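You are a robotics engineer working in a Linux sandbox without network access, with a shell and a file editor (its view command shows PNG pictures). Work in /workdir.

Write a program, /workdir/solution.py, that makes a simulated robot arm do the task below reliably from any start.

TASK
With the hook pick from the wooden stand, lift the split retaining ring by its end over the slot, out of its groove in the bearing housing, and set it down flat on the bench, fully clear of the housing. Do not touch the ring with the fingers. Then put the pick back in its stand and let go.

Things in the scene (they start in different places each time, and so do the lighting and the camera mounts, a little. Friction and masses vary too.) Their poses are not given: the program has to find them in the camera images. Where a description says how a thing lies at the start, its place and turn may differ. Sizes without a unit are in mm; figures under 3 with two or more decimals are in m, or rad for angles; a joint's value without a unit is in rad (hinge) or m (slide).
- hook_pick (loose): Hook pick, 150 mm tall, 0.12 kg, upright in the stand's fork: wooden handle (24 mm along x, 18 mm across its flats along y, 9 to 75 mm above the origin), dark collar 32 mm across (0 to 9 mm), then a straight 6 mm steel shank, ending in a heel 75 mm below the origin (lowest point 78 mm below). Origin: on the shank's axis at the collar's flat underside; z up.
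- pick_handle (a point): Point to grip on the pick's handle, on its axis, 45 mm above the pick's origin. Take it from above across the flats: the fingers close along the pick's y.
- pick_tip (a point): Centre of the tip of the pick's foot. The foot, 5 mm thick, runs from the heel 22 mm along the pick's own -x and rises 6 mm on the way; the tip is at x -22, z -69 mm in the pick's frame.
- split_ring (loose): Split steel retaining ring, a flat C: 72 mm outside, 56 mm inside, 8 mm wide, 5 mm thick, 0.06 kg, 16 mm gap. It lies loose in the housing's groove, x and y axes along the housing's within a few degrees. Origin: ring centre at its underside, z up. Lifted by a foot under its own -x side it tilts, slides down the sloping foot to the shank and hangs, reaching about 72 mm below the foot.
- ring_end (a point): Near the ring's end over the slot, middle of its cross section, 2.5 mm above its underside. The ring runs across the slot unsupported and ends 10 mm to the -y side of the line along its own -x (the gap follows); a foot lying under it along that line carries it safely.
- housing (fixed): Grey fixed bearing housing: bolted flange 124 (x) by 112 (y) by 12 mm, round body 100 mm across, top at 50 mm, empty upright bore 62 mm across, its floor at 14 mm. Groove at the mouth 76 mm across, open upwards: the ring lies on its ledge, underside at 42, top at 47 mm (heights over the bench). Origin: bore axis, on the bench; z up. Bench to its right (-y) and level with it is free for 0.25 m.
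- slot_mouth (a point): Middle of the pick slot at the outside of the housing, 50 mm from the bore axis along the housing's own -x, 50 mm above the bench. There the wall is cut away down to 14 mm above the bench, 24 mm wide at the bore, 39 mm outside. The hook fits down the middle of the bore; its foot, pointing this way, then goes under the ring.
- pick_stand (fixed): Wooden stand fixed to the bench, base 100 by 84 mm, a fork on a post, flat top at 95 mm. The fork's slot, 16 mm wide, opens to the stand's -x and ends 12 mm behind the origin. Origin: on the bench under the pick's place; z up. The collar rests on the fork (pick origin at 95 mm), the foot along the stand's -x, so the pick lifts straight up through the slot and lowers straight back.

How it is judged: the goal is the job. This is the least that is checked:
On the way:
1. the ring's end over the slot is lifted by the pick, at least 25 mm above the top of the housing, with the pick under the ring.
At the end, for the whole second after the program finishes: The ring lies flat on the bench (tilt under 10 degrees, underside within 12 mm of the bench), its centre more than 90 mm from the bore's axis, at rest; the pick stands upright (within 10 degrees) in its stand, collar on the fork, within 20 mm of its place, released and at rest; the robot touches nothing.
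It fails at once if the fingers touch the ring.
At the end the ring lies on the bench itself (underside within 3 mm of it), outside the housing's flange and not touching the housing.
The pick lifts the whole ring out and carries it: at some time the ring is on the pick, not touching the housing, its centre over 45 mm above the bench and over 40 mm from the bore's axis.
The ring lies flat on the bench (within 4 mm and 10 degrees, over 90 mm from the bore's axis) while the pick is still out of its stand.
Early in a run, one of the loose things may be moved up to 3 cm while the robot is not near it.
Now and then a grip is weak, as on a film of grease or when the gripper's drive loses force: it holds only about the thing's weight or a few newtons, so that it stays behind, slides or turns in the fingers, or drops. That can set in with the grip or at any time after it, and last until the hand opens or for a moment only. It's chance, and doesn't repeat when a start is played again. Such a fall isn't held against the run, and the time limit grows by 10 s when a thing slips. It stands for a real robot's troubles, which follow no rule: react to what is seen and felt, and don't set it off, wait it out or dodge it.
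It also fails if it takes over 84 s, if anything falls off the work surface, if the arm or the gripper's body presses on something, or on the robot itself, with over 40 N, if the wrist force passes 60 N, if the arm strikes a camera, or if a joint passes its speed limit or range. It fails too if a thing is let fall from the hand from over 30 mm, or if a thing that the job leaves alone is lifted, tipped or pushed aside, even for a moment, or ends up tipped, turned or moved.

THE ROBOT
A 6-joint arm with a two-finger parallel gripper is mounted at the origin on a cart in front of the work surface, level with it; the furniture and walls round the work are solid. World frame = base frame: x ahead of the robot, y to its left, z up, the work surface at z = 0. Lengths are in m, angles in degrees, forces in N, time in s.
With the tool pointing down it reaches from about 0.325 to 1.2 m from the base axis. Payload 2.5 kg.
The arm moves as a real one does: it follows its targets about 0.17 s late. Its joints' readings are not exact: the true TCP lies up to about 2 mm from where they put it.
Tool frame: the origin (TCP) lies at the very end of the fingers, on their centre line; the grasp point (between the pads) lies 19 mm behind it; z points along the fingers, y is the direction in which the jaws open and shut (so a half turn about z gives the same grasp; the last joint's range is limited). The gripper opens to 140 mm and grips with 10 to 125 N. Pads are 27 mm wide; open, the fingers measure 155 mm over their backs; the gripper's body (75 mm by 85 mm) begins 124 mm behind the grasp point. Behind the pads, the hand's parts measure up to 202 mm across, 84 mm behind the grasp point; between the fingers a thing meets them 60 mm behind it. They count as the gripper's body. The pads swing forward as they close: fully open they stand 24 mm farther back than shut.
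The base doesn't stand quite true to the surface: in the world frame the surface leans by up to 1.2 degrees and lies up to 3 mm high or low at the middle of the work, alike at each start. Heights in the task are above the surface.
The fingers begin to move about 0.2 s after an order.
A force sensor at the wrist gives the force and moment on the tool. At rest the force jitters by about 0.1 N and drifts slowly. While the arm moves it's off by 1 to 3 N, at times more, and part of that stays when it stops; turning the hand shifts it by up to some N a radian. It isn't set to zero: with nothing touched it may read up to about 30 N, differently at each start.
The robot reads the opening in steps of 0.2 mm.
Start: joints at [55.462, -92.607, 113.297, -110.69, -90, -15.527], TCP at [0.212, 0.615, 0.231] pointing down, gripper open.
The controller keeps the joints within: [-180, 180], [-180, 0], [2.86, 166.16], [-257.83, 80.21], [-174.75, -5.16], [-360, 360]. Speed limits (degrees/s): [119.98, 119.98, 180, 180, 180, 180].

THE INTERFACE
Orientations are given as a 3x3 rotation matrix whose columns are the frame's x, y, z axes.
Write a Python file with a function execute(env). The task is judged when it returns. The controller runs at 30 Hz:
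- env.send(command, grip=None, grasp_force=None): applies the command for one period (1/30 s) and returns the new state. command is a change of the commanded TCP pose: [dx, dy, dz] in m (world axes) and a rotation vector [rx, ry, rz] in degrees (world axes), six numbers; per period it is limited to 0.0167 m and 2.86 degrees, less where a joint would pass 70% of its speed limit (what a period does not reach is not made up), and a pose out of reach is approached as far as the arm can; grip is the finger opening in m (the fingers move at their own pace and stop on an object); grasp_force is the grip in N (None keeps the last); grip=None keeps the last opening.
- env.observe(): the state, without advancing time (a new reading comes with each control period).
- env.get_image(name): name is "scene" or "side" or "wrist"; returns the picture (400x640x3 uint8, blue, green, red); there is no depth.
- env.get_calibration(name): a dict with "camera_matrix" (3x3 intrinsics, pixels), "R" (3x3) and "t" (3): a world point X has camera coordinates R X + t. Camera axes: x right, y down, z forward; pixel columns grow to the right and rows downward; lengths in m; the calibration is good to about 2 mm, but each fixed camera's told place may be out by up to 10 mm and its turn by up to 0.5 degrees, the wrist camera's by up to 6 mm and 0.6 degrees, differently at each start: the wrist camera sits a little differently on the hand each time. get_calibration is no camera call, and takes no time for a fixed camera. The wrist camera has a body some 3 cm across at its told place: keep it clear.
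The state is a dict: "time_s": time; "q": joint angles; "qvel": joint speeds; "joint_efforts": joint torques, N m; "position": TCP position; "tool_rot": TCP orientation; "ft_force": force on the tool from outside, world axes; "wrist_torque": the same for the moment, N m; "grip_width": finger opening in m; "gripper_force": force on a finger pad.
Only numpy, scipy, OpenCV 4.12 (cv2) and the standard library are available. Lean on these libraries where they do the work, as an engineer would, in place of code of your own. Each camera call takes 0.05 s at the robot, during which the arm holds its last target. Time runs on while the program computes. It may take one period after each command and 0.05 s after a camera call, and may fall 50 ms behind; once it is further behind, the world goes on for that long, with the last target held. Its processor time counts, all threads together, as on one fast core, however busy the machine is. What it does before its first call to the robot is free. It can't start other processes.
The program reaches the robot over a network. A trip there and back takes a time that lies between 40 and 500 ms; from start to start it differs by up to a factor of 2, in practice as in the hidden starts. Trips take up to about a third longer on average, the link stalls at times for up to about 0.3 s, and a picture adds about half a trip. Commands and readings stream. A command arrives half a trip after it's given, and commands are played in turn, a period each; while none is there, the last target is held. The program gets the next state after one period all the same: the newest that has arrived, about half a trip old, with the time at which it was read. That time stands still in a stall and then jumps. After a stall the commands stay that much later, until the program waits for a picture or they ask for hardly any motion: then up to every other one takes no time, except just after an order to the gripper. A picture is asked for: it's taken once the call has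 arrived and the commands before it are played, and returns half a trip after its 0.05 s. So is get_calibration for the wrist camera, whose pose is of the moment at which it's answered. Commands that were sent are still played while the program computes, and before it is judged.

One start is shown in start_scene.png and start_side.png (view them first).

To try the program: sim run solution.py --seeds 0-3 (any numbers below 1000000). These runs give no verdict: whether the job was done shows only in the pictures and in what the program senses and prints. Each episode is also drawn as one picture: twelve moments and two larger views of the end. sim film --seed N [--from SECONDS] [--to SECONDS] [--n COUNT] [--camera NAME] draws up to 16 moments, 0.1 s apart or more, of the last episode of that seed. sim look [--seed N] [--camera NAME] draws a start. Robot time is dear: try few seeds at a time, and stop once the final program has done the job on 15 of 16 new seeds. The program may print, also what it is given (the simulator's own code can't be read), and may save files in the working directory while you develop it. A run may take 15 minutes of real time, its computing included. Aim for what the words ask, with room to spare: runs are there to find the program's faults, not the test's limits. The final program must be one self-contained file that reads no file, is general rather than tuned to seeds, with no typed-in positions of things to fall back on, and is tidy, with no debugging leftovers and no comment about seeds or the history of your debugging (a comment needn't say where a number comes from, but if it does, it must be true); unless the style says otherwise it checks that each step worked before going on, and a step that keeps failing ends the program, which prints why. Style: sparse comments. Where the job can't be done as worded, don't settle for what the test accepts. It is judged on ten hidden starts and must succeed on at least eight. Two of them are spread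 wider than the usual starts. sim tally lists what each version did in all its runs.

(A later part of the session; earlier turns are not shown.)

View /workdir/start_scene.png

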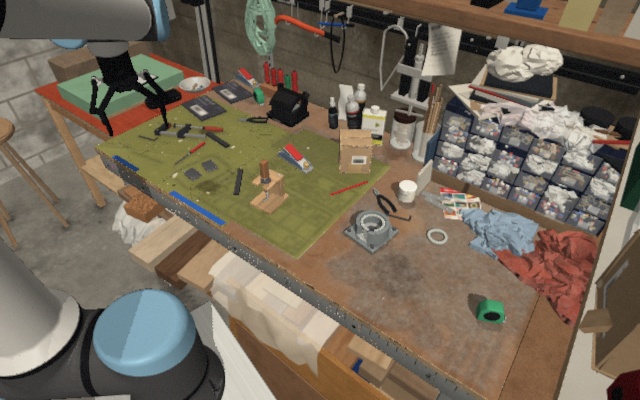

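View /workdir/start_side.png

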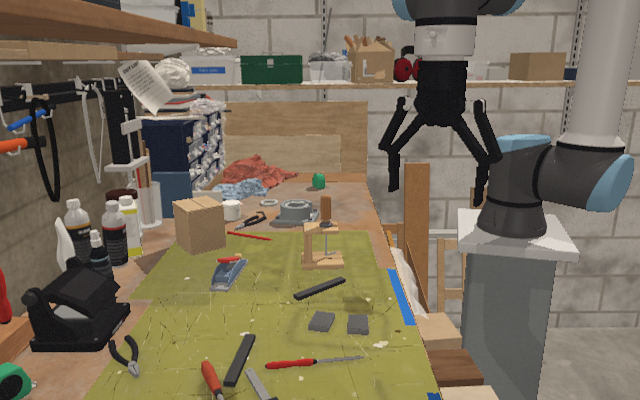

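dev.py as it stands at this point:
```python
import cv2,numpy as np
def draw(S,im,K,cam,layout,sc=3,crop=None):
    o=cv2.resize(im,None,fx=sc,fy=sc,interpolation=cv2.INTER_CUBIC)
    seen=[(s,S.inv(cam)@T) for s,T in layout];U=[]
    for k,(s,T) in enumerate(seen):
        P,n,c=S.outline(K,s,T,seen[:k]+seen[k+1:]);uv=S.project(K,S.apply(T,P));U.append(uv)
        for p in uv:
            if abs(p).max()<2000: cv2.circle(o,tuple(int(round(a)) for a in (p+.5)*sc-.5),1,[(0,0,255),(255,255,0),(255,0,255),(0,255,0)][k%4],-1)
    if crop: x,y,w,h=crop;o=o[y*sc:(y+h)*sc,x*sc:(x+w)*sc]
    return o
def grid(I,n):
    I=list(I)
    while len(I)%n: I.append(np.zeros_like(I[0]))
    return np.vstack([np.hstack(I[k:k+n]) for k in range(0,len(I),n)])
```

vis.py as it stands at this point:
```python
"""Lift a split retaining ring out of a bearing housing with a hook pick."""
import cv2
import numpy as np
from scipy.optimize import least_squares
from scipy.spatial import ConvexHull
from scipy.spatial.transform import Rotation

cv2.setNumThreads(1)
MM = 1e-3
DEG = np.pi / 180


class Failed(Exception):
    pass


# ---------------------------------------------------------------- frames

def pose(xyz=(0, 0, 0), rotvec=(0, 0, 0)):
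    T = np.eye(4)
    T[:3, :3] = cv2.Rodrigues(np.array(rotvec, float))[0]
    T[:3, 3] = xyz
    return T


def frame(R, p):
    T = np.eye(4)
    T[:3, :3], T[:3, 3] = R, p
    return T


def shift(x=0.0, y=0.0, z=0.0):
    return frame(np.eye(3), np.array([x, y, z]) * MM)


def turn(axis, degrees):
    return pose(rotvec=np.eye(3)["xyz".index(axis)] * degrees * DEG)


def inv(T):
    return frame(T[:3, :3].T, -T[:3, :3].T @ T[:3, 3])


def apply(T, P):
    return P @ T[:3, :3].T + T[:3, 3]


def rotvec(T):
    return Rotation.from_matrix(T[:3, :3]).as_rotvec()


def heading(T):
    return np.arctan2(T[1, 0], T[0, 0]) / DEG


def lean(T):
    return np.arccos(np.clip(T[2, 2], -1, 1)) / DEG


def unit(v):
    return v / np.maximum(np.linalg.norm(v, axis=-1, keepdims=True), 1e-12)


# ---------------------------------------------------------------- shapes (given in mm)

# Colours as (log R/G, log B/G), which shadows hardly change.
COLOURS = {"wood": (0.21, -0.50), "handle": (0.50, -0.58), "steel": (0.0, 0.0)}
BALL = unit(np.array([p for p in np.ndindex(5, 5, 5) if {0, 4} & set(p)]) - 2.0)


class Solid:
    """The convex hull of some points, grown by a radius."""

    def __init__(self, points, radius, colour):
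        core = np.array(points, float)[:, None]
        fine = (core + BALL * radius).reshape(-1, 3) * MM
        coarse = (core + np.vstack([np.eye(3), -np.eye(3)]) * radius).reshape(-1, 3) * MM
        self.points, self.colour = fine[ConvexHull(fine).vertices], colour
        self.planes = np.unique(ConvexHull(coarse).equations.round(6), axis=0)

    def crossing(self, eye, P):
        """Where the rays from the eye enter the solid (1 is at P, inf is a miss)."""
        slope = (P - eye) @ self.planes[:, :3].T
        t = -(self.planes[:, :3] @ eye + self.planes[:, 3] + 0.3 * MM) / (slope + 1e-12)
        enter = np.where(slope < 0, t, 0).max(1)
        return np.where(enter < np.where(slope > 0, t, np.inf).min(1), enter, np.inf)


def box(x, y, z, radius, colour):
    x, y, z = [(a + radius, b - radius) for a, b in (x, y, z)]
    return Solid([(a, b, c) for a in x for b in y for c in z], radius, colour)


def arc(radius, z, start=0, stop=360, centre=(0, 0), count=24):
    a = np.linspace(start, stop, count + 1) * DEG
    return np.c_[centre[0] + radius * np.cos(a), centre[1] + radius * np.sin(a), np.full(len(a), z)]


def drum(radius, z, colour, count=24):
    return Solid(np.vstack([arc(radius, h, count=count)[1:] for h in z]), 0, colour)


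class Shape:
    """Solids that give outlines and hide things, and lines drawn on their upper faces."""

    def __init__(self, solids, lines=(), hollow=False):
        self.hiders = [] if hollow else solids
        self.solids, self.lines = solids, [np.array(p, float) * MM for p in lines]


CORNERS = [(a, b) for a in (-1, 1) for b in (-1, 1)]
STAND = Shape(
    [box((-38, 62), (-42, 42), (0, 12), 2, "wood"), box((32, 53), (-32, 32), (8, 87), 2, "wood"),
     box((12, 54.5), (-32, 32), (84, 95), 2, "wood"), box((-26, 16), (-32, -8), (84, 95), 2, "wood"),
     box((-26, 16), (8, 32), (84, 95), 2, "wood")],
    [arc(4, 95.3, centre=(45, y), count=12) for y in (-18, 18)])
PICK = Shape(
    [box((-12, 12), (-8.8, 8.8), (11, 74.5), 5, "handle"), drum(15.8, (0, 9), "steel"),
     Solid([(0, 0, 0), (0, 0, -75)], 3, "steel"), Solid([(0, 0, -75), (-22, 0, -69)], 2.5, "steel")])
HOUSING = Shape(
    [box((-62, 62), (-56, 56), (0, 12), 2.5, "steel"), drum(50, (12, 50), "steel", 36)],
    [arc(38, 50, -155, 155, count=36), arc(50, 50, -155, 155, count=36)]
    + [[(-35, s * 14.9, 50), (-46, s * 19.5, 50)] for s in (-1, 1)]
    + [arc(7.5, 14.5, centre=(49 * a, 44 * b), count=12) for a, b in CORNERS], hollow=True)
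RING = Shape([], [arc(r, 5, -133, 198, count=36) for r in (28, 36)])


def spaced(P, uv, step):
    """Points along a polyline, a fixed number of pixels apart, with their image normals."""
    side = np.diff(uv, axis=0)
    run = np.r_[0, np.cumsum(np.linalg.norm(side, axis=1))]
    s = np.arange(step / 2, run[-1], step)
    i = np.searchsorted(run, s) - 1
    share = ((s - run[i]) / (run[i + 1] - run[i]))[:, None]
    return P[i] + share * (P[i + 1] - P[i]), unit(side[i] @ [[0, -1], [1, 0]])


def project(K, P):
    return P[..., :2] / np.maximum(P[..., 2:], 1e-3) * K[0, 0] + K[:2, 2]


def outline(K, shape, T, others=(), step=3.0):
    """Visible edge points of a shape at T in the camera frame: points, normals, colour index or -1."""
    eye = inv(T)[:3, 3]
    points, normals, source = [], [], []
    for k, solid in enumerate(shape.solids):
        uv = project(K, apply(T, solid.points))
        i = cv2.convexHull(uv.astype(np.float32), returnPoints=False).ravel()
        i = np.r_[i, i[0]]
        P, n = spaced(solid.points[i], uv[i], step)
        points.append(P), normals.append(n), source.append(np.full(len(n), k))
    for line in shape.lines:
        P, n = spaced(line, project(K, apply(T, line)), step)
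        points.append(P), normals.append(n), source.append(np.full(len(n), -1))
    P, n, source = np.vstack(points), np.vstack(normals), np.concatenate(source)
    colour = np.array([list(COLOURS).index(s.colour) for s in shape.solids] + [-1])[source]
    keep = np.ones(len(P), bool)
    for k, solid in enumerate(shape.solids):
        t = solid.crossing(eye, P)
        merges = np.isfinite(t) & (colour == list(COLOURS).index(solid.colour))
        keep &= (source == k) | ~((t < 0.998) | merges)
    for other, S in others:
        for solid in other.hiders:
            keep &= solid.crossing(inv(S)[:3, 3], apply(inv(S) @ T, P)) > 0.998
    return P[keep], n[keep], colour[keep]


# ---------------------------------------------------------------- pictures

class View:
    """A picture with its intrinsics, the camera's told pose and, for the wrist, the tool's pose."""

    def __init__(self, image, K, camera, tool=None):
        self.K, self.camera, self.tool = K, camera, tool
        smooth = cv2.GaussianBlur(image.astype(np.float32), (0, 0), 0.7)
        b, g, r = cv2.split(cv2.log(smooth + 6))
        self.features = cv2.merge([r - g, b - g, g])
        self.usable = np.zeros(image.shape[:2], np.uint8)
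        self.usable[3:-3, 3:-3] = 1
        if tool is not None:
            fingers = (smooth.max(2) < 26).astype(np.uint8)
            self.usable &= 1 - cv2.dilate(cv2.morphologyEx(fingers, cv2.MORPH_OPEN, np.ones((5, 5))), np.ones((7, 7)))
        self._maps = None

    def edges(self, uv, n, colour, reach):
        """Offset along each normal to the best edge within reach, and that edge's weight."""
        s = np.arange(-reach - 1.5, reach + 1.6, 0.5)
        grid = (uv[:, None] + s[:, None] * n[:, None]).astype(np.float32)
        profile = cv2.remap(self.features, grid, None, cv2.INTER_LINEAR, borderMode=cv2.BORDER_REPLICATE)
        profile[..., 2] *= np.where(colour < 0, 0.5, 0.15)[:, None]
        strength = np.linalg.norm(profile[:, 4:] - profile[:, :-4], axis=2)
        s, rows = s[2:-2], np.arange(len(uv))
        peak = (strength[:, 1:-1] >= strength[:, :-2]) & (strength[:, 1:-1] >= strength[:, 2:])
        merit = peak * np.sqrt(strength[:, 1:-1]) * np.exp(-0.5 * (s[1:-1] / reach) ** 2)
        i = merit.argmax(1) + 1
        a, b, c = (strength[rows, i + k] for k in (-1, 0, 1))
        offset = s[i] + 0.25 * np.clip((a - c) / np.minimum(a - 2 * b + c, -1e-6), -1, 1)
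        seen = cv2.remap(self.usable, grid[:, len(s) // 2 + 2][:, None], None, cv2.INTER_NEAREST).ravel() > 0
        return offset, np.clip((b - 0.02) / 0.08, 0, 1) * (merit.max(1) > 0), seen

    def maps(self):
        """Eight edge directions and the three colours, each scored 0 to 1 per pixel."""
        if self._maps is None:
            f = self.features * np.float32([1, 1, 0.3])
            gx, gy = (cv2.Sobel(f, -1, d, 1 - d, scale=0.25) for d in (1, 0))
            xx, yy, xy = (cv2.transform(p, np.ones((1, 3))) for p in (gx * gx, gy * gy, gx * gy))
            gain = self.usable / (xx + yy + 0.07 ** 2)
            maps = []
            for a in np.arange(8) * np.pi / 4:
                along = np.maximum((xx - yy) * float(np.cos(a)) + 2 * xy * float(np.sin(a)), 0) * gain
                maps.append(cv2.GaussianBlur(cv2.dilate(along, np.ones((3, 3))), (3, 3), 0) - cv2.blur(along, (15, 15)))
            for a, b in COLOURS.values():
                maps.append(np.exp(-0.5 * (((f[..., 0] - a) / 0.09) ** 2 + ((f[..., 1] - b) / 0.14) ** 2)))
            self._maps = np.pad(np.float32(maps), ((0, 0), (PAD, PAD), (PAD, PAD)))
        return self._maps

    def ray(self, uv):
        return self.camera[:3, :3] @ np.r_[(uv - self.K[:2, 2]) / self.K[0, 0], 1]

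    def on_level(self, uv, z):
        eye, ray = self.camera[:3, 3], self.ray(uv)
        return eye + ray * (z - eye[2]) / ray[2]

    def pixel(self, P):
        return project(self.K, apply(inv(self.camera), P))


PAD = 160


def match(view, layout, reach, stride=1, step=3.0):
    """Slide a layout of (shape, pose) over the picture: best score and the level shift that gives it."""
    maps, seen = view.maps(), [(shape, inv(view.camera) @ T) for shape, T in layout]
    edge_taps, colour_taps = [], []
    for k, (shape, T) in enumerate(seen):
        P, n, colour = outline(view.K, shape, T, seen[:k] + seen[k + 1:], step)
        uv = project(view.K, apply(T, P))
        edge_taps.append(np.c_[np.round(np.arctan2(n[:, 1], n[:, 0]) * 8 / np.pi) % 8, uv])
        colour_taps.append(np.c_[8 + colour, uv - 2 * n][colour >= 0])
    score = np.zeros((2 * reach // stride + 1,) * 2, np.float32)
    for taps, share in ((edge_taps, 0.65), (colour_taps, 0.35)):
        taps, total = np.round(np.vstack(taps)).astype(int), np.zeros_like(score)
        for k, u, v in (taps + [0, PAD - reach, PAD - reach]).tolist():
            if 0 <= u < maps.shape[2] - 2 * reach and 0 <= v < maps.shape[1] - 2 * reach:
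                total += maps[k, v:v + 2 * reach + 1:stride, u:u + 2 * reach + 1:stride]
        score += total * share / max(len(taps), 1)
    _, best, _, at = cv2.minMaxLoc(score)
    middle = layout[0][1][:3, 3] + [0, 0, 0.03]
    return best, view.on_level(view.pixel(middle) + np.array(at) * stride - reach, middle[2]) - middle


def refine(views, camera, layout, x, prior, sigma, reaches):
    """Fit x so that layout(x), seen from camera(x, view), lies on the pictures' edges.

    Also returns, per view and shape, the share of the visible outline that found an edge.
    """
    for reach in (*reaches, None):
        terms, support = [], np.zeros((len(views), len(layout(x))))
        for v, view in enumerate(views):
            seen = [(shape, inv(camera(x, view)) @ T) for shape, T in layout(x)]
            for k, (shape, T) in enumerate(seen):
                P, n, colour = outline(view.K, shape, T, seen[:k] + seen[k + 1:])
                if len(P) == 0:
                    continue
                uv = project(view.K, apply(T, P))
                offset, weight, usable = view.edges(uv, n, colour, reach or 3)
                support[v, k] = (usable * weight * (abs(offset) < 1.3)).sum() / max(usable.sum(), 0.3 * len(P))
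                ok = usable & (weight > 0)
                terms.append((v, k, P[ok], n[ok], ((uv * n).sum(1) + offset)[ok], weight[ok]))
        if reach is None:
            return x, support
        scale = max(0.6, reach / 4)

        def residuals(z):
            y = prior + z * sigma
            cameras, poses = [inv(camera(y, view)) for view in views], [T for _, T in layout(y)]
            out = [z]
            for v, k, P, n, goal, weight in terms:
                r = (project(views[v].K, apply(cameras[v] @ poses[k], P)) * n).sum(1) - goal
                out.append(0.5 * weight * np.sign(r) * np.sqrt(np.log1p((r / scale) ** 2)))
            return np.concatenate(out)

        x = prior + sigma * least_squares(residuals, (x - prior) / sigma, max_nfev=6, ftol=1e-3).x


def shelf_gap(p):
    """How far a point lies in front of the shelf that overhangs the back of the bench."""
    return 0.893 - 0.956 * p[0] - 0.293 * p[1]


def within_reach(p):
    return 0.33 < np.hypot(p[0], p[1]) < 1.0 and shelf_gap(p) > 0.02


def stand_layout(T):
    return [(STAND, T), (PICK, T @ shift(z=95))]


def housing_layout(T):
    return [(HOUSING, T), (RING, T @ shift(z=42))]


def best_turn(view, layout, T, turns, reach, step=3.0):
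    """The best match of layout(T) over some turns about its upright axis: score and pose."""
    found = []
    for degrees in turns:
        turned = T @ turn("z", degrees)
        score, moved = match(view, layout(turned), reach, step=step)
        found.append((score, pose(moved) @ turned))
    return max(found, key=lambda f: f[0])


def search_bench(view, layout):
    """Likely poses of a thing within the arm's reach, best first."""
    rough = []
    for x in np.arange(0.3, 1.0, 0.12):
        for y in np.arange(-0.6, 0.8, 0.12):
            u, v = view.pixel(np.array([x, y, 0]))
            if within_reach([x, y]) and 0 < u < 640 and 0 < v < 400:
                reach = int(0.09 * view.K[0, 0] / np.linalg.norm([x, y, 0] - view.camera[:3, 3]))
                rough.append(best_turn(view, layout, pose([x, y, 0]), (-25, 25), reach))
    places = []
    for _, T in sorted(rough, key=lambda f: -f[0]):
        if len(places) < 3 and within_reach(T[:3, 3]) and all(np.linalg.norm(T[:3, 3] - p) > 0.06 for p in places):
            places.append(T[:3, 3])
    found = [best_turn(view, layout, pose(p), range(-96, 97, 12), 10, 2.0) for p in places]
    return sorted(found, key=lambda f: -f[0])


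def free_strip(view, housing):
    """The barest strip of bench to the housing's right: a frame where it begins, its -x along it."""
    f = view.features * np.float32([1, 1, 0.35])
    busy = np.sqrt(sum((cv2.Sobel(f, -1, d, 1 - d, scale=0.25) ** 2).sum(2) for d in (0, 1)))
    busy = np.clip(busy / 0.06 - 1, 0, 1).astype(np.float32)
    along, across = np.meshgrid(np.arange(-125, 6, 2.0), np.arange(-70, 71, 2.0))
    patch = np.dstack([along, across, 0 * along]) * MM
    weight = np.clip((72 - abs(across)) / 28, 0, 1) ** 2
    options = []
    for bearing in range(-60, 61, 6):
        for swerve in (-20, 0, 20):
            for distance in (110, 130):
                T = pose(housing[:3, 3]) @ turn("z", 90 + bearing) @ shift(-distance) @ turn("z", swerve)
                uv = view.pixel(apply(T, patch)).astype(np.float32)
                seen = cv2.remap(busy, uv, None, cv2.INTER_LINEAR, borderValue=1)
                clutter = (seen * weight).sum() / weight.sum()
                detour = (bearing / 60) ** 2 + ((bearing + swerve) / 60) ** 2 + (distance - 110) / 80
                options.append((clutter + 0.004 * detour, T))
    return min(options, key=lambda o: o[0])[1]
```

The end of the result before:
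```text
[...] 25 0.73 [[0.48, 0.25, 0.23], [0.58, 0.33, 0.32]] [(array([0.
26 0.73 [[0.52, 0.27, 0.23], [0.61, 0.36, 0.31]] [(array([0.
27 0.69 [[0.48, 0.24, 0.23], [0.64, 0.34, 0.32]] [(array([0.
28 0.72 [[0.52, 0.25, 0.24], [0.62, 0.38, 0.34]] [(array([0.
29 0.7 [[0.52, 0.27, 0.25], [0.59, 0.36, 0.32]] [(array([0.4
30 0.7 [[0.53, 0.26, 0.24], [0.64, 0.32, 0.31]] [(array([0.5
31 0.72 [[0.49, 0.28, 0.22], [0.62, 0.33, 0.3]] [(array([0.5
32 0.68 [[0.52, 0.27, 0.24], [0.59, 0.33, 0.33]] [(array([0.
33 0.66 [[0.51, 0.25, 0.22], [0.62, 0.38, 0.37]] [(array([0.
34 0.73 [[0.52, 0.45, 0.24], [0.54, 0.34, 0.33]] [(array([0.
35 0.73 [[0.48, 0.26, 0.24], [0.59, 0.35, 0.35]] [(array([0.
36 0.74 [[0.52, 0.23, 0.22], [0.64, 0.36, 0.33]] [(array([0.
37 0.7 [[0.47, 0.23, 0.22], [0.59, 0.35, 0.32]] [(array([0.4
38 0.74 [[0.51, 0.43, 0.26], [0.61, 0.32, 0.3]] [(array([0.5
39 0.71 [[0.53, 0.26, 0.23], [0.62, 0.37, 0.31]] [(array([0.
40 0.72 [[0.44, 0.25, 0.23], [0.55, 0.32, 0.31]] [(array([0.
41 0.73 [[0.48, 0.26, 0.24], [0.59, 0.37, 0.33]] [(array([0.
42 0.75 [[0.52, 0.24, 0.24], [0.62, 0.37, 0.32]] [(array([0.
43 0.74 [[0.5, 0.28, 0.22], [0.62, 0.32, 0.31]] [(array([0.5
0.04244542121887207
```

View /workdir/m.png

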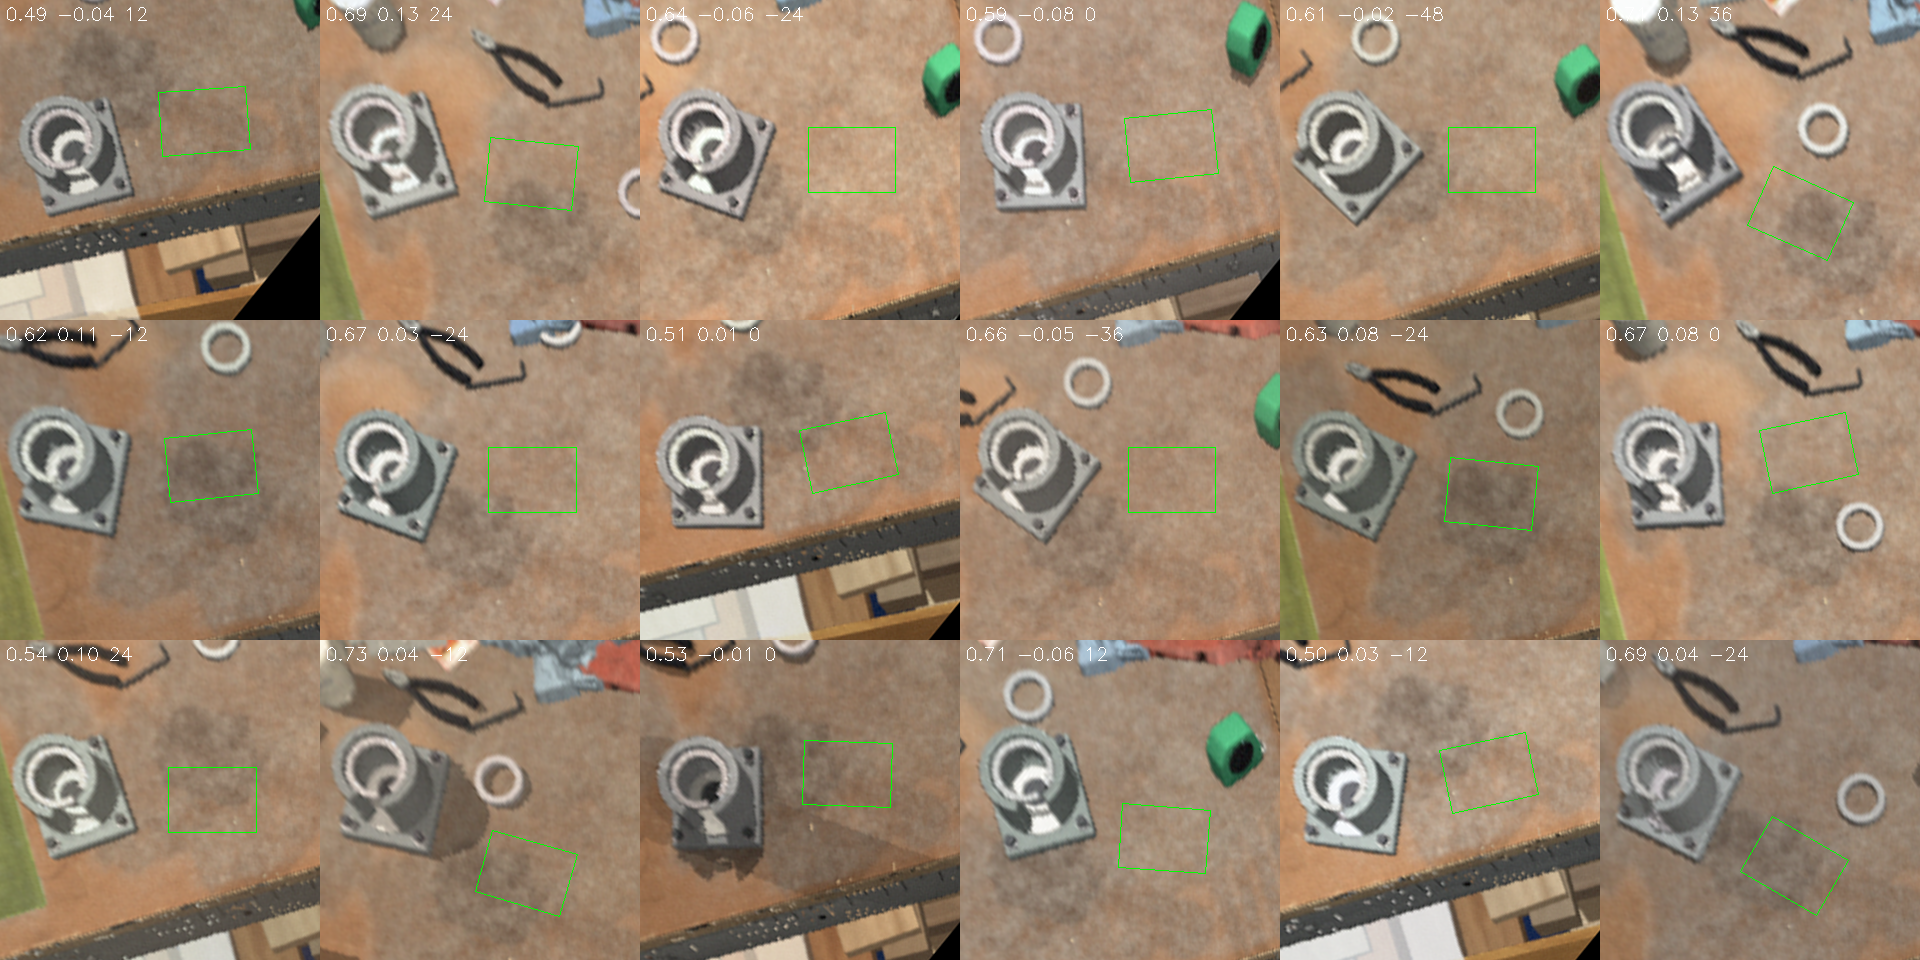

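```bash
cd /workdir; cat > main.py <<'E'


# ---------------------------------------------------------------- arm

class Blocked(Exception):
    pass


class Arm:
    def __init__(self, env):
        self.env = env
        self.state = env.observe()
        self.target = self.tool()
        told = env.get_calibration("wrist")
        self.K = np.array(told["camera_matrix"])
        self.mount = inv(self.target) @ inv(frame(told["R"], told["t"]))

    def tool(self):
        return frame(self.state["tool_rot"], self.state["position"])

    def step(self, T=None, **grip):
        T = self.target if T is None else T
        change = np.r_[T[:3, 3] - self.target[:3, 3], rotvec(T @ inv(self.target)) / DEG]
        self.state, self.target = self.env.send(change, **grip), T

    def follow(self, legs, ease=0.4, guard=None):
        """Run through legs of (pose, m/s, degrees/s) with rounded corners; a push over guard stops it."""
        knots, times = [self.target], [0.0]
        for T, speed, spin in legs:
            times.append(times[-1] + max(np.linalg.norm(T[:3, 3] - knots[-1][:3, 3]) / speed,
                                         np.linalg.norm(rotvec(T @ inv(knots[-1]))) / DEG / spin, 0.01))
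            knots.append(T)
        knots = np.array(knots)
        t = np.clip(np.arange(-ease, times[-1] + ease + 2 / 30, 1 / 30), 0, times[-1])
        quats = Slerp(times, Rotation.from_matrix(knots[:, :3, :3]))(t).as_quat()
        quats[1:] *= np.cumprod(np.sign((quats[1:] * quats[:-1]).sum(1)))[:, None]
        path = np.c_[np.transpose([np.interp(t, times, p) for p in knots[:, :3, 3].T]), quats]
        window = np.hanning(int(ease * 30) + 2)[1:-1]
        path = np.transpose([np.convolve(c, window / window.sum(), "valid") for c in path.T])
        rest = np.array(self.state["ft_force"])
        for p in path[1:]:
            self.step(frame(Rotation.from_quat(p[3:]).as_matrix(), p[:3]))
            if guard and np.linalg.norm(self.state["ft_force"] - rest) > guard:
                raise Blocked

    def settle(self):
        for _ in range(45):
            error = inv(self.target) @ self.tool()
            if np.linalg.norm(error[:3, 3]) < 0.25 * MM and np.linalg.norm(rotvec(error)) < 0.05 * DEG:
                return
            self.step()
        goal, self.target = self.target, self.tool()
        self.follow([(goal, 0.1, 30)])

    def move(self, T, speed=0.35, spin=75, **how):
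        self.follow([(T, speed, spin)], **how)

    def grip(self, width):
        """Order the fingers and wait until they stand still; returns the opening."""
        self.step(grip=width, grasp_force=GRIP_FORCE)
        start, widths = self.state["time_s"], []
        while self.state["time_s"] < start + 2.5:
            self.step()
            widths.append((self.state["time_s"], self.state["grip_width"]))
            recent = [w for t, w in widths if t > widths[-1][0] - 0.13]
            if widths[-1][0] > start + 0.55 and np.ptp(recent) < 0.3 * MM:
                break
        return self.state["grip_width"]

    def wrist_view(self):
        self.settle()
        image = self.env.get_image("wrist")
        self.state = self.env.observe()
        return View(image, self.K, self.tool() @ self.mount, self.tool())

    def fixed_view(self, name):
        told = self.env.get_calibration(name)
        return View(self.env.get_image(name), np.array(told["camera_matrix"]), inv(frame(told["R"], told["t"])))

    def aim(self, point, azimuth, tilt, distance):
        """The tool pose from which the wrist camera sees a point just beyond the fingers."""
        T = turn("z", azimuth) @ turn("y", tilt) @ turn("x", 180)
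        camera = T @ self.mount
        return pose(point - camera[:3, 3] - camera[:3, :3] @ unit(np.array([0, -0.12, 1])) * distance) @ T


# ---------------------------------------------------------------- the job

GRIP_FORCE = 30
HOLD = shift(z=26) @ turn("y", 180)  # the tool in the pick's frame; the camera is on the foot's side
HEEL = shift(z=-75)


def on_bench(plane, x, y, yaw):
    height, rise_x, rise_y = plane
    return pose([x, y, height + rise_x * (x - 0.6) + rise_y * y], [rise_y, -rise_x, 0]) @ pose(rotvec=[0, 0, yaw])


def planar(T):
    return [T[0, 3], T[1, 3], heading(T) * DEG]


class Job:
    def __init__(self, env):
        self.arm = Arm(env)

    def sight(self, layout, T, height, azimuth, tilt, distance):
        self.arm.move(self.arm.aim(T[:3, 3] + [0, 0, height], azimuth, tilt, distance))
        return self.arm.wrist_view()

    def survey(self):
        arm = self.arm
        scene = arm.fixed_view("scene")
        stand, rough_housing = (search_bench(scene, layout)[0][1] for layout in (stand_layout, housing_layout))
        arm.move(shift(z=60) @ arm.target, ease=0.2)
        views = [self.sight(stand_layout, stand, 0.08, 110, 10, 0.40)]
        s1, stand = best_turn(views[0], stand_layout, stand, range(-16, 17, 4), 60)
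        views.append(self.sight(housing_layout, rough_housing, 0.03, 110, 0, 0.42))
        s2, housing = best_turn(views[1], housing_layout, rough_housing, range(-16, 17, 4), 60)
        sc = [best_turn(views[1], housing_layout, housing, (a,), 4)[0] for a in (0,90,180,270)]
        views.append(self.sight(housing_layout, housing, 0.03, 200, 15, 0.36))
        views.append(self.sight(stand_layout, stand, 0.08, 180 + heading(stand), 15, 0.38))
        LOG('scores', s1, s2, sc)

        def camera(x, view):
            return view.camera @ pose(x[:3], x[3:6])

        def layout(x):
            stand, housing = on_bench(x[6:9], *x[9:12]), on_bench(x[6:9], *x[12:15])
            return [(STAND, stand), (PICK, stand @ pose([x[15], x[16], 0.095], [0, 0, x[17]])),
                    (HOUSING, housing), (RING, housing @ pose([x[18], x[19], 0.042]))]

        prior = np.r_[np.zeros(9), planar(stand), planar(housing), np.zeros(5)]
        sigma = np.r_[[0.003] * 3, [0.006] * 3, 0.003, 0.012, 0.012, [0.05, 0.05, 0.5] * 2, 0.01, 0.003, 0.1, 0.002, 0.002]
        x, support = refine(views, camera, layout, prior, prior, sigma, (12, 8, 5, 3, 2))
        LOG('fit', x * 1000, support)
        self.stand, self.pick, self.housing, self.ring = (T for _, T in layout(x))
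        arm.mount = arm.mount @ pose(x[:3], x[3:6])
        strip = pose(self.housing[:3, 3] - rough_housing[:3, 3]) @ free_strip(scene, rough_housing)
        self.strip = on_bench(x[6:9], *planar(strip))

    def heel(self, base, x=0, y=0, z=0, pitch=0):
        """The tool pose that puts the pick's heel at a place in a frame, the handle leaning towards -x."""
        return base @ shift(x, y, z) @ turn("y", -pitch) @ inv(HEEL) @ self.hold

    def run(self):
        arm = self.arm
        self.survey()
        self.hold = HOLD
        grasp = self.pick @ HOLD
        arm.step(grip=0.06)
        arm.follow([(shift(z=75) @ grasp, 0.25, 60), (grasp, 0.12, 60)])
        arm.settle()
        arm.wrist_view()
        LOG('width', arm.grip(0))
        arm.wrist_view()
        arm.move(self.stand @ shift(z=20) @ inv(self.stand) @ grasp, 0.08)
        arm.wrist_view()
        H = self.housing
        arm.follow([(self.heel(self.stand, z=130), 0.15, 60), (self.heel(H, 5, 2, 130), 0.3, 60), (self.heel(H, 5, 2, 68), 0.15, 60)])
        arm.wrist_view()
        arm.follow([(self.heel(H, 5, 2, 25), 0.05, 60), (self.heel(H, -21, 2, 25), 0.04, 60)], guard=12)
        arm.wrist_view()
        lift = [(-21, 38), (-19, 58), (-13, 78), (-3, 93), (8, 103), (12, 115), (12, 140)]
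        arm.follow([(self.heel(H, x, 2, z), 0.04, 60) for x, z in lift], guard=12)
        arm.wrist_view()
        arm.move(self.heel(self.strip, z=140), 0.1, 40, ease=0.9)
        arm.move(self.heel(self.strip, z=72), 0.08, ease=0.5)
        arm.wrist_view()
        lay = [(-20, 62), (-45, 52), (-65, 38), (-78, 22), (-83, 10)]
        arm.follow([(self.heel(self.strip, x, 0, z), 0.05, 60) for x, z in lay], guard=12)
        arm.wrist_view()
        tip = [(-82, 8, 15), (-77, 12, 30), (-48, 12, 30), (-48, 30, 30)]
        arm.follow([(self.heel(self.strip, x, 0, z, p), 0.035, 25) for x, z, p in tip], guard=12)
        arm.wrist_view()
        arm.move(self.heel(self.strip, -10, 0, 70), 0.12)
        arm.wrist_view()
        arm.follow([(self.heel(self.strip, z=135), 0.2, 60), (self.heel(self.stand, z=135), 0.3, 75), (self.heel(self.stand, z=112), 0.1, 60)])
        arm.wrist_view()
        arm.move(self.heel(self.stand, z=21), 0.07, guard=12)
        arm.wrist_view()
        arm.grip(0.07)
        arm.move(shift(z=100) @ arm.target, 0.15)
        arm.wrist_view()


def execute(env):
    Job(env).run()
E
sed -i 's/import Rotation$/import Rotation, Slerp/' vis.py
cat > tail.py <<'E'


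import pickle,os
np.set_printoptions(precision=2,suppress=True,linewidth=170)
_E=[None]
def LOG(*a): print('%.1f'%_E[0].observe()['time_s'],*a)
_execute=execute
class _W:
    def __init__(s,env): s.env=env;s.V=[];s.L=[]
    def __getattr__(s,n): return getattr(s.env,n)
    def send(s,*a,**k):
        r=s.env.send(*a,**k);s.L.append(r);return r
    def get_image(s,n):
        im=s.env.get_image(n);s.V.append(dict(n=n,im=im,s=s.env.observe(),c=s.env.get_calibration(n) if n!='wrist' else None));return im
def execute(env):
    w=_W(env);_E[0]=env;jobs=[];init=Job.__init__
    def i2(self,e): jobs.append(self);init(self,e);self.told=self.arm.mount
    Job.__init__=i2
    try: _execute(w)
    finally:
        j=jobs[0];name='d/r%d.pkl'%len(os.listdir('d'))
        pickle.dump((w.V,w.L,{**{k:v for k,v in vars(j).items() if isinstance(v,np.ndarray)},'mount':j.arm.mount,'K':j.arm.K}),open(name,'wb'));print(name)
E
cat > show.py <<'E'
import sys,pickle,cv2
from dev import *
V,L,J=pickle.load(open(sys.argv[1],'rb'));I=[]
for k,v in enumerate(V):
    im=v['im'].copy();cv2.putText(im,'%d %.1f'%(k,v['s']['time_s']),(90,25),0,.7,(255,255,255),2);I.append(im[:,80:560])
a=int(sys.argv[2]) if len(sys.argv)>2 else 0
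cv2.imwrite('m.png',grid(I[a:a+16],4))
E
cat vis.py main.py tail.py > devsol.py; sim run devsol.py --seeds 1; python3 show.py $(ls -t d/r*|head -1) 2
```

View /workdir/m.png

```text
seed 1: stopped at 31.72 s: the program stopped with an error, or used up its computing time (31.72 s, 1.18 s of it while the program computed)
  peaks (forces smoothed over 0.04 s; joint_speed as a share of its limit): {'wrist_N': 12.82, 'joint_speed': 0.45}
  printed:
    Traceback (most recent call last):
      File "/workdir/devsol.py", line 555, in execute
        try: _execute(w)
             ~~~~~~~~^^^
      File "/workdir/devsol.py", line 536, in execute
        Job(env).run()
        ~~~~~~~~~~~~^^
      File "/workdir/devsol.py", line 522, in run
        arm.follow([(self.heel(self.strip, x, 0, z, p), 0.035, 25) for x, z, p in tip], guard=12)
        ~~~~~~~~~~^^^^^^^^^^^^^^^^^^^^^^^^^^^^^^^^^^^^^^^^^^^^^^^^^^^^^^^^^^^^^^^^^^^^^^^^^^^^^^^
      File "/workdir/devsol.py", line 392, in follow
        raise Blocked
    program.Blocked
    9.7 scores 0.6561453342437744 0.5869113206863403 [0.5930800437927246, 0.32952767610549927, 0.5841114521026611, 0.32618364691734314]
    10.0 fit [  3.26  -2.62   0.54   1.14  -0.4    4.32   0.34  12.78  -5.46 651.51 266.85  31.97 577.38  30.98  39.25   1.01   1.68  22.08   0.08   0.25] [[1.   0.96 0.94 0.96]
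     [0.15 0.   0.71 0.88]
     [0.71 0.71 0.82 0.9 ]
     [1.   0.91 0.9  0.95]]
    12.4 width 0.017404
    d/r2.pkl
seed 1 drawn, picture: /workdir/pics/film_4_1.png
1 run
```

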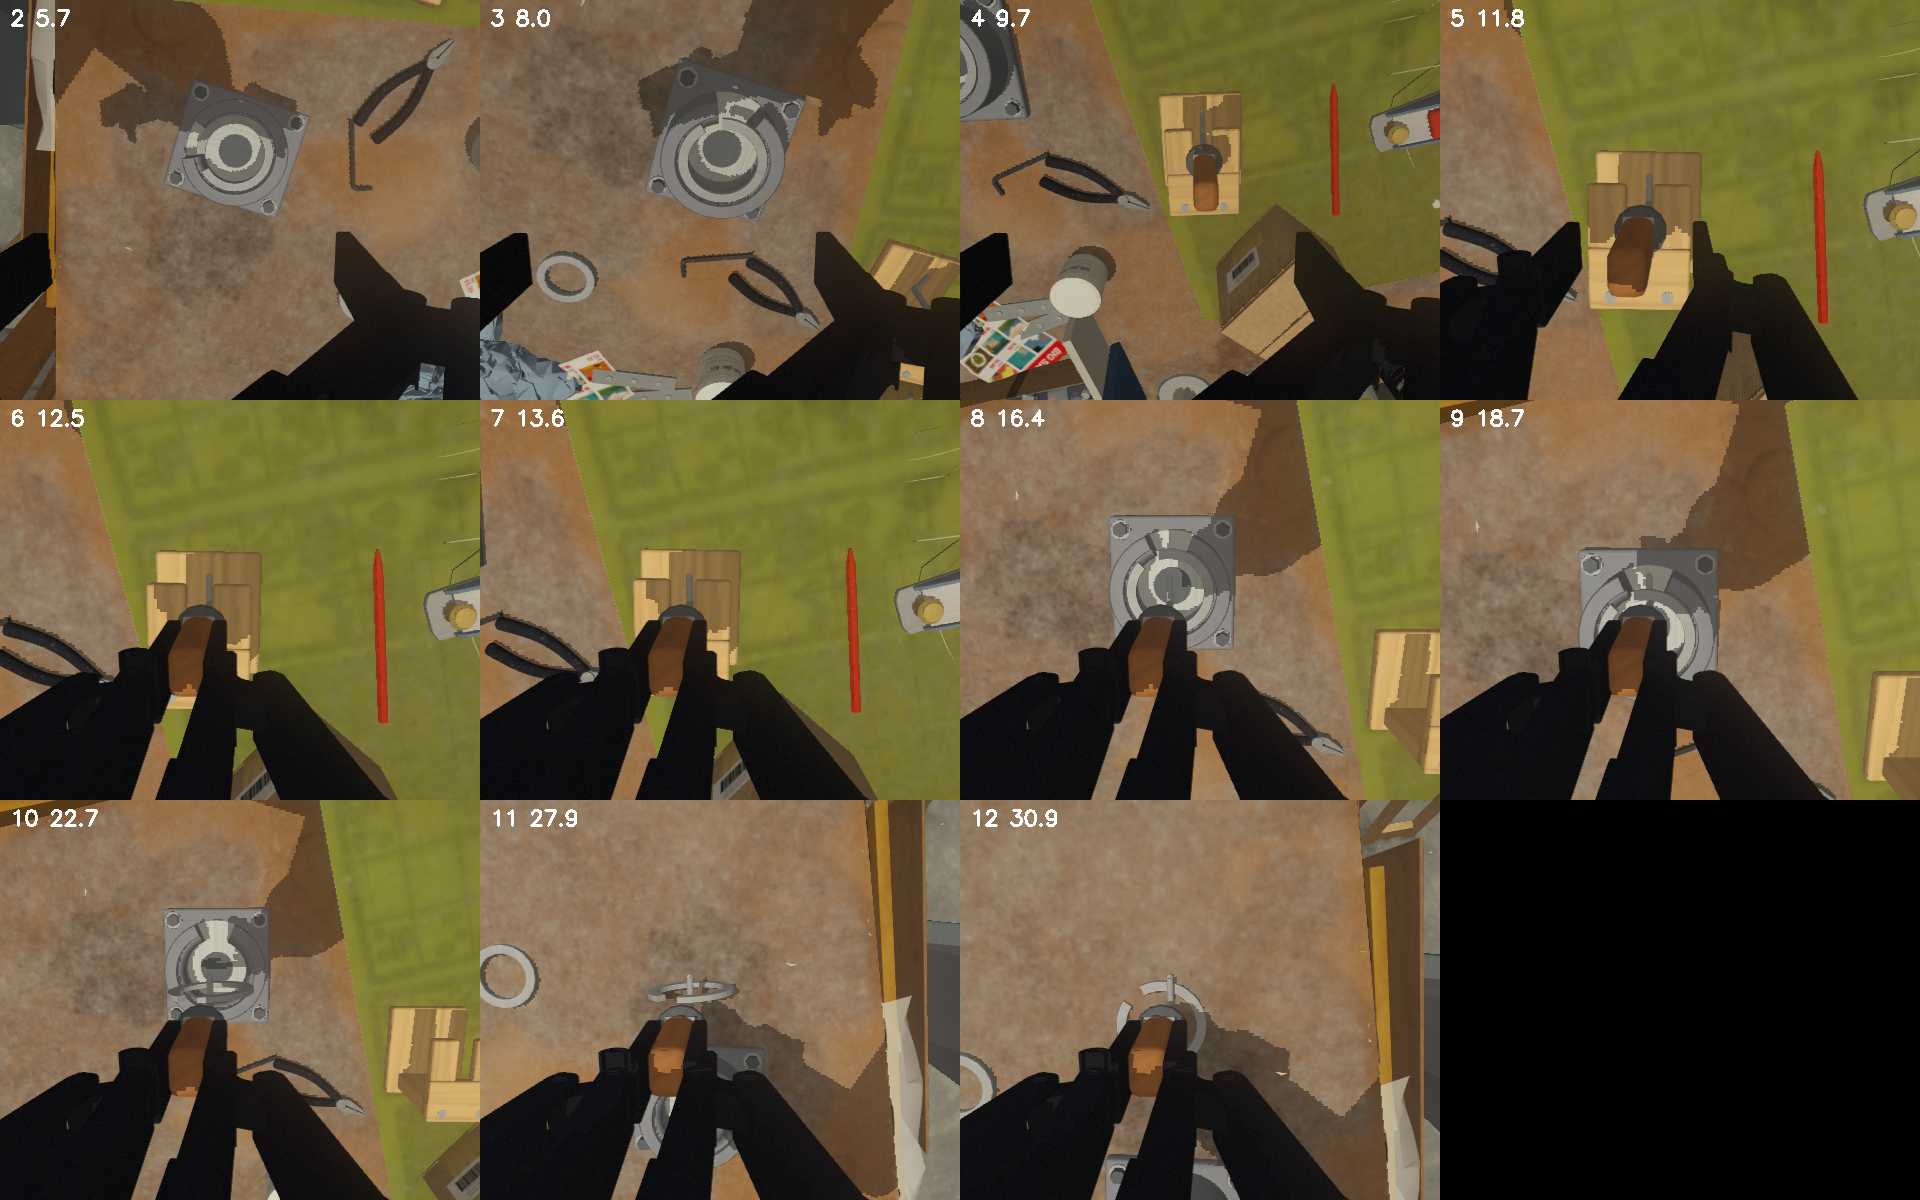

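```bash
cd /workdir; cat > t7.py <<'E'
import sys,pickle
from vis import *
np.set_printoptions(precision=2,suppress=True,linewidth=170)
V,L,J=pickle.load(open(sys.argv[1],'rb'));a,b,st=float(sys.argv[2]),float(sys.argv[3]),int(sys.argv[4])
B=J[sys.argv[5]]
for s in L[::st]:
    if a<s['time_s']<b:
        P=inv(B)@frame(s['tool_rot'],s['position'])@inv(J['hold'])
        print('%.2f'%s['time_s'],apply(P,np.array([0,0,-.075]))*1000,'%.1f'%lean(P),B[:3,:3].T@s['ft_force'],B[:3,:3].T@s['wrist_torque']*10,'%.1f %.1f'%(s['grip_width']*1000,s['gripper_force']))
E
python3 t7.py d/r2.pkl 11.9 14 3 stand; python3 t7.py d/r2.pkl 18 23 6 housing;python3 t7.py d/r2.pkl 27.5 32 3 strip; python3 t7.py d/r2.pkl 31.4 32 1 strip
```

```text
11.95 [ 1.04  1.68 20.03] 0.0 [ 0.81 -4.9  -3.33] [-0.19 -0.27  0.77] 60.0 0.0
12.04 [ 0.97  1.68 20.  ] 0.0 [ 1.04 -4.9  -3.37] [-0.16 -0.38  0.78] 60.0 0.0
12.15 [ 0.99  1.67 19.99] 0.0 [ 0.86 -4.81 -3.49] [-0.2  -0.4   0.73] 35.5 0.0
12.25 [ 1.18  1.68 20.15] 0.0 [ 0.85 -5.03 -4.14] [-0.96  0.09  0.75] 17.4 29.2
12.35 [ 1.11  1.7  20.07] 0.0 [ 1.08 -4.81 -2.59] [-0.11 -1.08  0.67] 17.4 29.4
12.60 [ 1.11  1.68 20.09] 0.0 [ 1.02 -4.87 -2.52] [-0.32 -0.99  0.75] 17.4 29.4
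12.70 [ 1.13  1.67 20.1 ] 0.0 [ 1.04 -4.83 -2.54] [-0.51 -1.07  0.67] 17.4 29.4
12.80 [ 0.98  1.66 20.13] 0.0 [ 0.86 -4.87 -4.55] [-0.22 -0.29  0.79] 17.4 29.3
12.90 [ 0.74  1.63 21.23] 0.0 [ 1.48 -4.7  -4.83] [-0.31 -0.27  0.76] 17.4 29.3
13.00 [ 0.7   1.65 24.58] 0.0 [ 0.81 -5.38 -4.51] [-0.24 -0.38  0.77] 17.4 29.3
13.10 [ 0.78  1.66 30.  ] 0.0 [ 0.59 -4.23 -4.33] [-0.17 -0.33  0.68] 17.4 29.3
13.20 [ 1.01  1.69 35.21] 0.0 [ 0.79 -4.75 -3.69] [-0.11 -0.42  0.74] 17.4 29.3
13.30 [ 1.05  1.69 38.27] 0.0 [ 1.16 -4.4  -4.06] [-0.22 -0.49  0.8 ] 17.4 29.3
13.40 [ 0.99  1.68 39.41] 0.0 [ 0.91 -4.89 -4.39] [-0.22 -0.45  0.73] 17.4 29.3
13.50 [ 0.94  1.69 39.78] 0.0 [ 0.83 -4.77 -4.46] [-0.13 -0.3   0.73] 17.4 29.3
13.74 [ 0.92  1.64 39.91] 0.0 [ 1.   -4.84 -4.43] [-0.16 -0.26  0.74] 17.4 29.3
13.84 [ 0.89  1.66 39.89] 0.0 [ 0.96 -4.79 -4.73] [-0.24 -0.37  0.69] 17.4 29.3
13.94 [ 0.74  1.63 40.55] 0.0 [ 0.86 -4.64 -5.12] [-0.14 -0.4   0.76] 17.4 29.3
18.18 [-14.47   2.04  24.9 ] 0.0 [ 0.97 -4.71 -4.23] [-0.31 -0.34  0.75] 17.4 29.2
18.39 [-19.88   2.05  24.93] 0.0 [ 1.05 -4.9  -4.56] [-0.2  -0.02  0.65] 17.4 29.2
18.73 [-21.06   1.98  24.94] 0.0 [ 0.92 -4.97 -4.53] [-0.18 -0.34  0.71] 17.4 29.2
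18.93 [-21.13   2.03  24.96] 0.0 [ 0.89 -4.93 -4.5 ] [-0.2 -0.4  0.7] 17.4 29.2
19.14 [-21.21   2.1   27.41] 0.0 [ 0.77 -5.33 -5.  ] [-0.27 -0.42  0.79] 17.4 29.2
19.33 [-21.13   2.04  33.57] 0.0 [ 0.76 -5.09 -4.5 ] [-0.33 -0.34  0.78] 17.4 29.2
19.54 [-20.67   2.04  41.71] 0.0 [ 0.68 -5.45 -4.94] [-0.36 -0.16  0.75] 17.4 29.2
19.73 [-19.97   1.99  49.3 ] 0.0 [ 0.66 -5.1  -4.75] [-0.28 -0.35  0.77] 17.4 29.2
19.94 [-18.84   2.04  57.49] 0.0 [ 0.69 -4.89 -4.9 ] [-0.25 -0.17  0.73] 17.4 29.2
20.14 [-16.88   2.03  65.26] 0.0 [ 0.62 -4.65 -4.49] [-0.19 -0.19  0.76] 17.4 29.2
20.33 [-14.67   2.04  72.55] 0.0 [ 0.79 -5.05 -4.85] [-0.34 -0.38  0.72] 17.4 29.2
20.53 [-11.45   2.04  79.84] 0.0 [ 0.92 -4.55 -4.39] [-0.29 -0.21  0.68] 17.4 29.2
20.74 [-7.06  2.05 86.88] 0.0 [ 0.61 -5.03 -4.84] [-0.35 -0.61  0.77] 17.4 29.2
20.94 [-2.29  2.04 93.11] 0.0 [ 0.57 -4.83 -5.16] [ 0.11 -0.03  0.69] 17.4 30.8
21.13 [ 3.12  2.01 98.57] 0.0 [ 0.7  -4.46 -5.3 ] [-0.3  -0.55  0.81] 17.4 30.8
21.33 [  7.81   1.99 104.7 ] 0.0 [ 1.06 -4.76 -5.09] [-0.21 -0.49  0.71] 17.4 30.8
21.53 [ 10.63   2.03 112.02] 0.0 [ 0.45 -4.61 -4.77] [-0.35 -0.5   0.75] 17.4 30.8
21.74 [ 11.68   2.02 120.14] 0.0 [ 0.75 -5.26 -4.73] [-0.19 -0.48  0.77] 17.4 30.8
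21.94 [ 11.87   2.06 128.12] 0.0 [ 0.95 -4.86 -5.2 ] [-0.26 -0.51  0.7 ] 17.4 30.8
22.13 [ 11.9    2.01 135.38] 0.0 [ 1.16 -4.64 -5.11] [-0.27 -0.36  0.84] 17.4 30.8
22.34 [ 11.91   2.03 139.27] 0.0 [ 0.8  -4.87 -4.71] [-0.28 -0.41  0.69] 17.4 30.8
22.53 [ 11.86   2.07 139.78] 0.0 [ 0.84 -4.78 -4.94] [-0.24 -0.46  0.8 ] 17.4 30.8
22.89 [ 11.84   2.03 139.84] 0.0 [ 0.93 -4.68 -4.99] [-0.24 -0.45  0.8 ] 17.4 30.8
27.58 [ 0.13  0.27 74.06] 0.0 [-4.93  1.54 -5.22] [ 0.04 -0.45  0.08] 17.4 30.8
27.69 [ 0.11  0.23 72.5 ] 0.0 [-5.28  1.41 -4.95] [ 0.02 -0.38 -0.03] 17.4 30.8
27.96 [ 0.12  0.16 71.87] 0.0 [-5.09  1.42 -4.75] [-0.   -0.43  0.07] 17.4 30.8
28.06 [ 0.1   0.18 71.84] 0.0 [-5.09  1.38 -4.84] [ 0.04 -0.53 -0.01] 17.4 30.8
28.15 [ 0.03  0.17 71.84] 0.0 [-4.99  1.29 -4.81] [-0.   -0.5   0.07] 17.4 30.8
28.25 [-0.31  0.12 71.69] 0.0 [-5.1   1.41 -4.8 ] [ 0.1  -0.82 -0.09] 17.4 30.8
28.35 [-1.74  0.1  70.96] 0.0 [-5.11  1.11 -4.92] [ 0.05 -0.87  0.05] 17.4 30.8
28.46 [-4.94  0.08 69.39] 0.0 [-5.11  1.3  -4.78] [ 0.05 -0.56  0.04] 17.4 30.8
28.56 [-8.39  0.12 67.64] 0.0 [-5.56  1.36 -4.73] [ 0.14 -0.62  0.07] 17.4 30.8
28.66 [-12.31   0.11  65.7 ] 0.0 [-5.26  1.37 -4.7 ] [ 0.03 -0.53  0.04] 17.4 30.8
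28.76 [-16.58   0.11  63.63] 0.0 [-5.1   1.36 -4.49] [ 0.03 -0.48 -0.1 ] 17.4 30.8
28.86 [-21.07   0.13  61.57] 0.0 [-5.15  1.21 -3.97] [ 0.06 -0.57  0.05] 17.4 30.8
28.96 [-25.68   0.1   59.65] 0.0 [-5.52  1.53 -4.26] [ 0.04 -0.45 -0.02] 17.4 30.8
29.06 [-30.3    0.08  57.78] 0.0 [-5.26  1.15 -4.89] [ 0.02 -0.47  0.07] 17.4 30.9
29.16 [-34.92   0.08  55.9 ] 0.0 [-4.98  1.54 -4.73] [ 0.1  -0.47 -0.06] 17.4 30.9
29.26 [-39.57   0.07  53.98] 0.0 [-4.91  1.65 -4.78] [ 0.06 -0.23  0.05] 17.4 30.9
29.35 [-43.65   0.08  51.97] 0.0 [-5.2   1.36 -4.36] [ 0.07 -0.26 -0.06] 17.4 30.9
29.46 [-48.33   0.09  49.29] 0.0 [-5.1   1.33 -4.34] [-0.02 -0.39 -0.02] 17.4 30.9
29.55 [-52.11   0.03  46.81] 0.0 [-5.03  1.3  -4.59] [ 0.07 -0.4  -0.  ] 17.4 30.9
29.66 [-56.56   0.08  43.7 ] 0.0 [-5.11  0.88 -4.75] [ 0.07 -0.44  0.02] 17.4 30.9
29.76 [-60.58   0.1   40.76] 0.0 [-5.12  1.76 -4.38] [ 0.08 -0.26  0.01] 17.4 30.9
29.86 [-64.39   0.07  37.56] 0.0 [-5.02  1.04 -3.92] [ 0.02 -0.28  0.07] 17.4 30.9
29.95 [-67.57   0.08  34.3 ] 0.0 [-5.2   1.02 -4.66] [ 0.13 -0.43  0.05] 17.4 30.9
30.06 [-71.09   0.07  30.24] 0.0 [-5.1   1.2  -4.08] [ 0.14 -0.39  0.11] 17.4 30.9
30.16 [-74.19   0.06  26.32] 0.0 [-5.32  1.95 -4.5 ] [ 0.03 -0.3   0.05] 17.4 30.9
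30.26 [-76.98   0.06  22.25] 0.0 [-5.2   1.65 -4.32] [ 0.04 -0.26 -0.03] 17.4 30.9
30.36 [-79.26   0.07  17.96] 0.0 [-5.24  0.9  -4.52] [ 0.04 -0.3  -0.07] 17.4 30.9
30.45 [-80.93   0.13  14.42] 0.0 [-5.37  1.11 -4.67] [-0.01 -0.28  0.01] 17.4 30.9
30.55 [-82.09   0.19  11.7 ] 0.0 [-5.26  1.5  -4.77] [ 0.09 -0.15 -0.02] 17.4 30.9
30.66 [-82.62   0.2   10.41] 0.0 [-5.22  1.52 -4.58] [-0.02 -0.33  0.04] 17.4 30.9
30.93 [-82.93   0.09   9.96] 0.0 [-5.17  1.37 -4.45] [-0.01 -0.41  0.02] 17.4 30.9
31.02 [-82.9    0.11   9.89] 0.0 [-5.12  1.53 -4.53] [ 0.08 -0.36  0.02] 17.4 30.9
31.12 [-82.91   0.08   9.89] 0.0 [-5.09  1.36 -4.47] [ 0.03 -0.45  0.01] 17.4 30.9
31.23 [-82.86   0.12   9.82] 0.2 [-4.6   1.39 -4.18] [ 0.1  -1.   -0.12] 17.4 30.9
31.32 [-82.64   0.14   9.52] 0.9 [-4.33  1.74 -4.33] [-0.   -0.89 -0.04] 17.4 30.9
31.43 [-82.5    0.13   9.1 ] 2.3 [-5.06  1.8  -3.43] [ 0.11  0.2  -0.01] 17.4 30.9
31.52 [-82.48   0.1    8.62] 4.1 [-4.36  1.41 -1.9 ] [0.84 0.07 0.09] 17.4 31.2
31.62 [-82.66  -0.23   8.58] 6.0 [-4.82  2.23  4.43] [ 4.7  -3.67  0.24] 17.4 32.0
31.43 [-82.5    0.13   9.1 ] 2.3 [-5.06  1.8  -3.43] [ 0.11  0.2  -0.01] 17.4 30.9
31.45 [-82.47   0.16   8.94] 2.7 [-5.02  2.03 -3.88] [ 0.09  0.55 -0.05] 17.4 30.9
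31.49 [-82.48   0.15   8.75] 3.5 [-4.65  1.53 -3.28] [0.21 0.61 0.1 ] 17.4 30.9
31.52 [-82.48   0.1    8.62] 4.1 [-4.36  1.41 -1.9 ] [0.84 0.07 0.09] 17.4 31.2
31.56 [-82.55   0.03   8.56] 4.7 [-4.57  1.54  1.26] [ 1.75 -0.97  0.07] 17.4 31.5
31.59 [-82.57  -0.07   8.53] 5.4 [-4.62  1.68  2.28] [ 2.96 -2.2   0.28] 17.4 31.7
31.62 [-82.66  -0.23   8.58] 6.0 [-4.82  2.23  4.43] [ 4.7  -3.67  0.24] 17.4 32.0
31.66 [-82.7   -0.32   8.57] 6.7 [-5.15  2.22  7.12] [ 6.06 -5.13  0.52] 17.4 32.2
31.69 [-82.78  -0.45   8.62] 7.4 [-5.04  3.66  9.5 ] [ 8.   -6.97  0.83] 17.4 32.5
```

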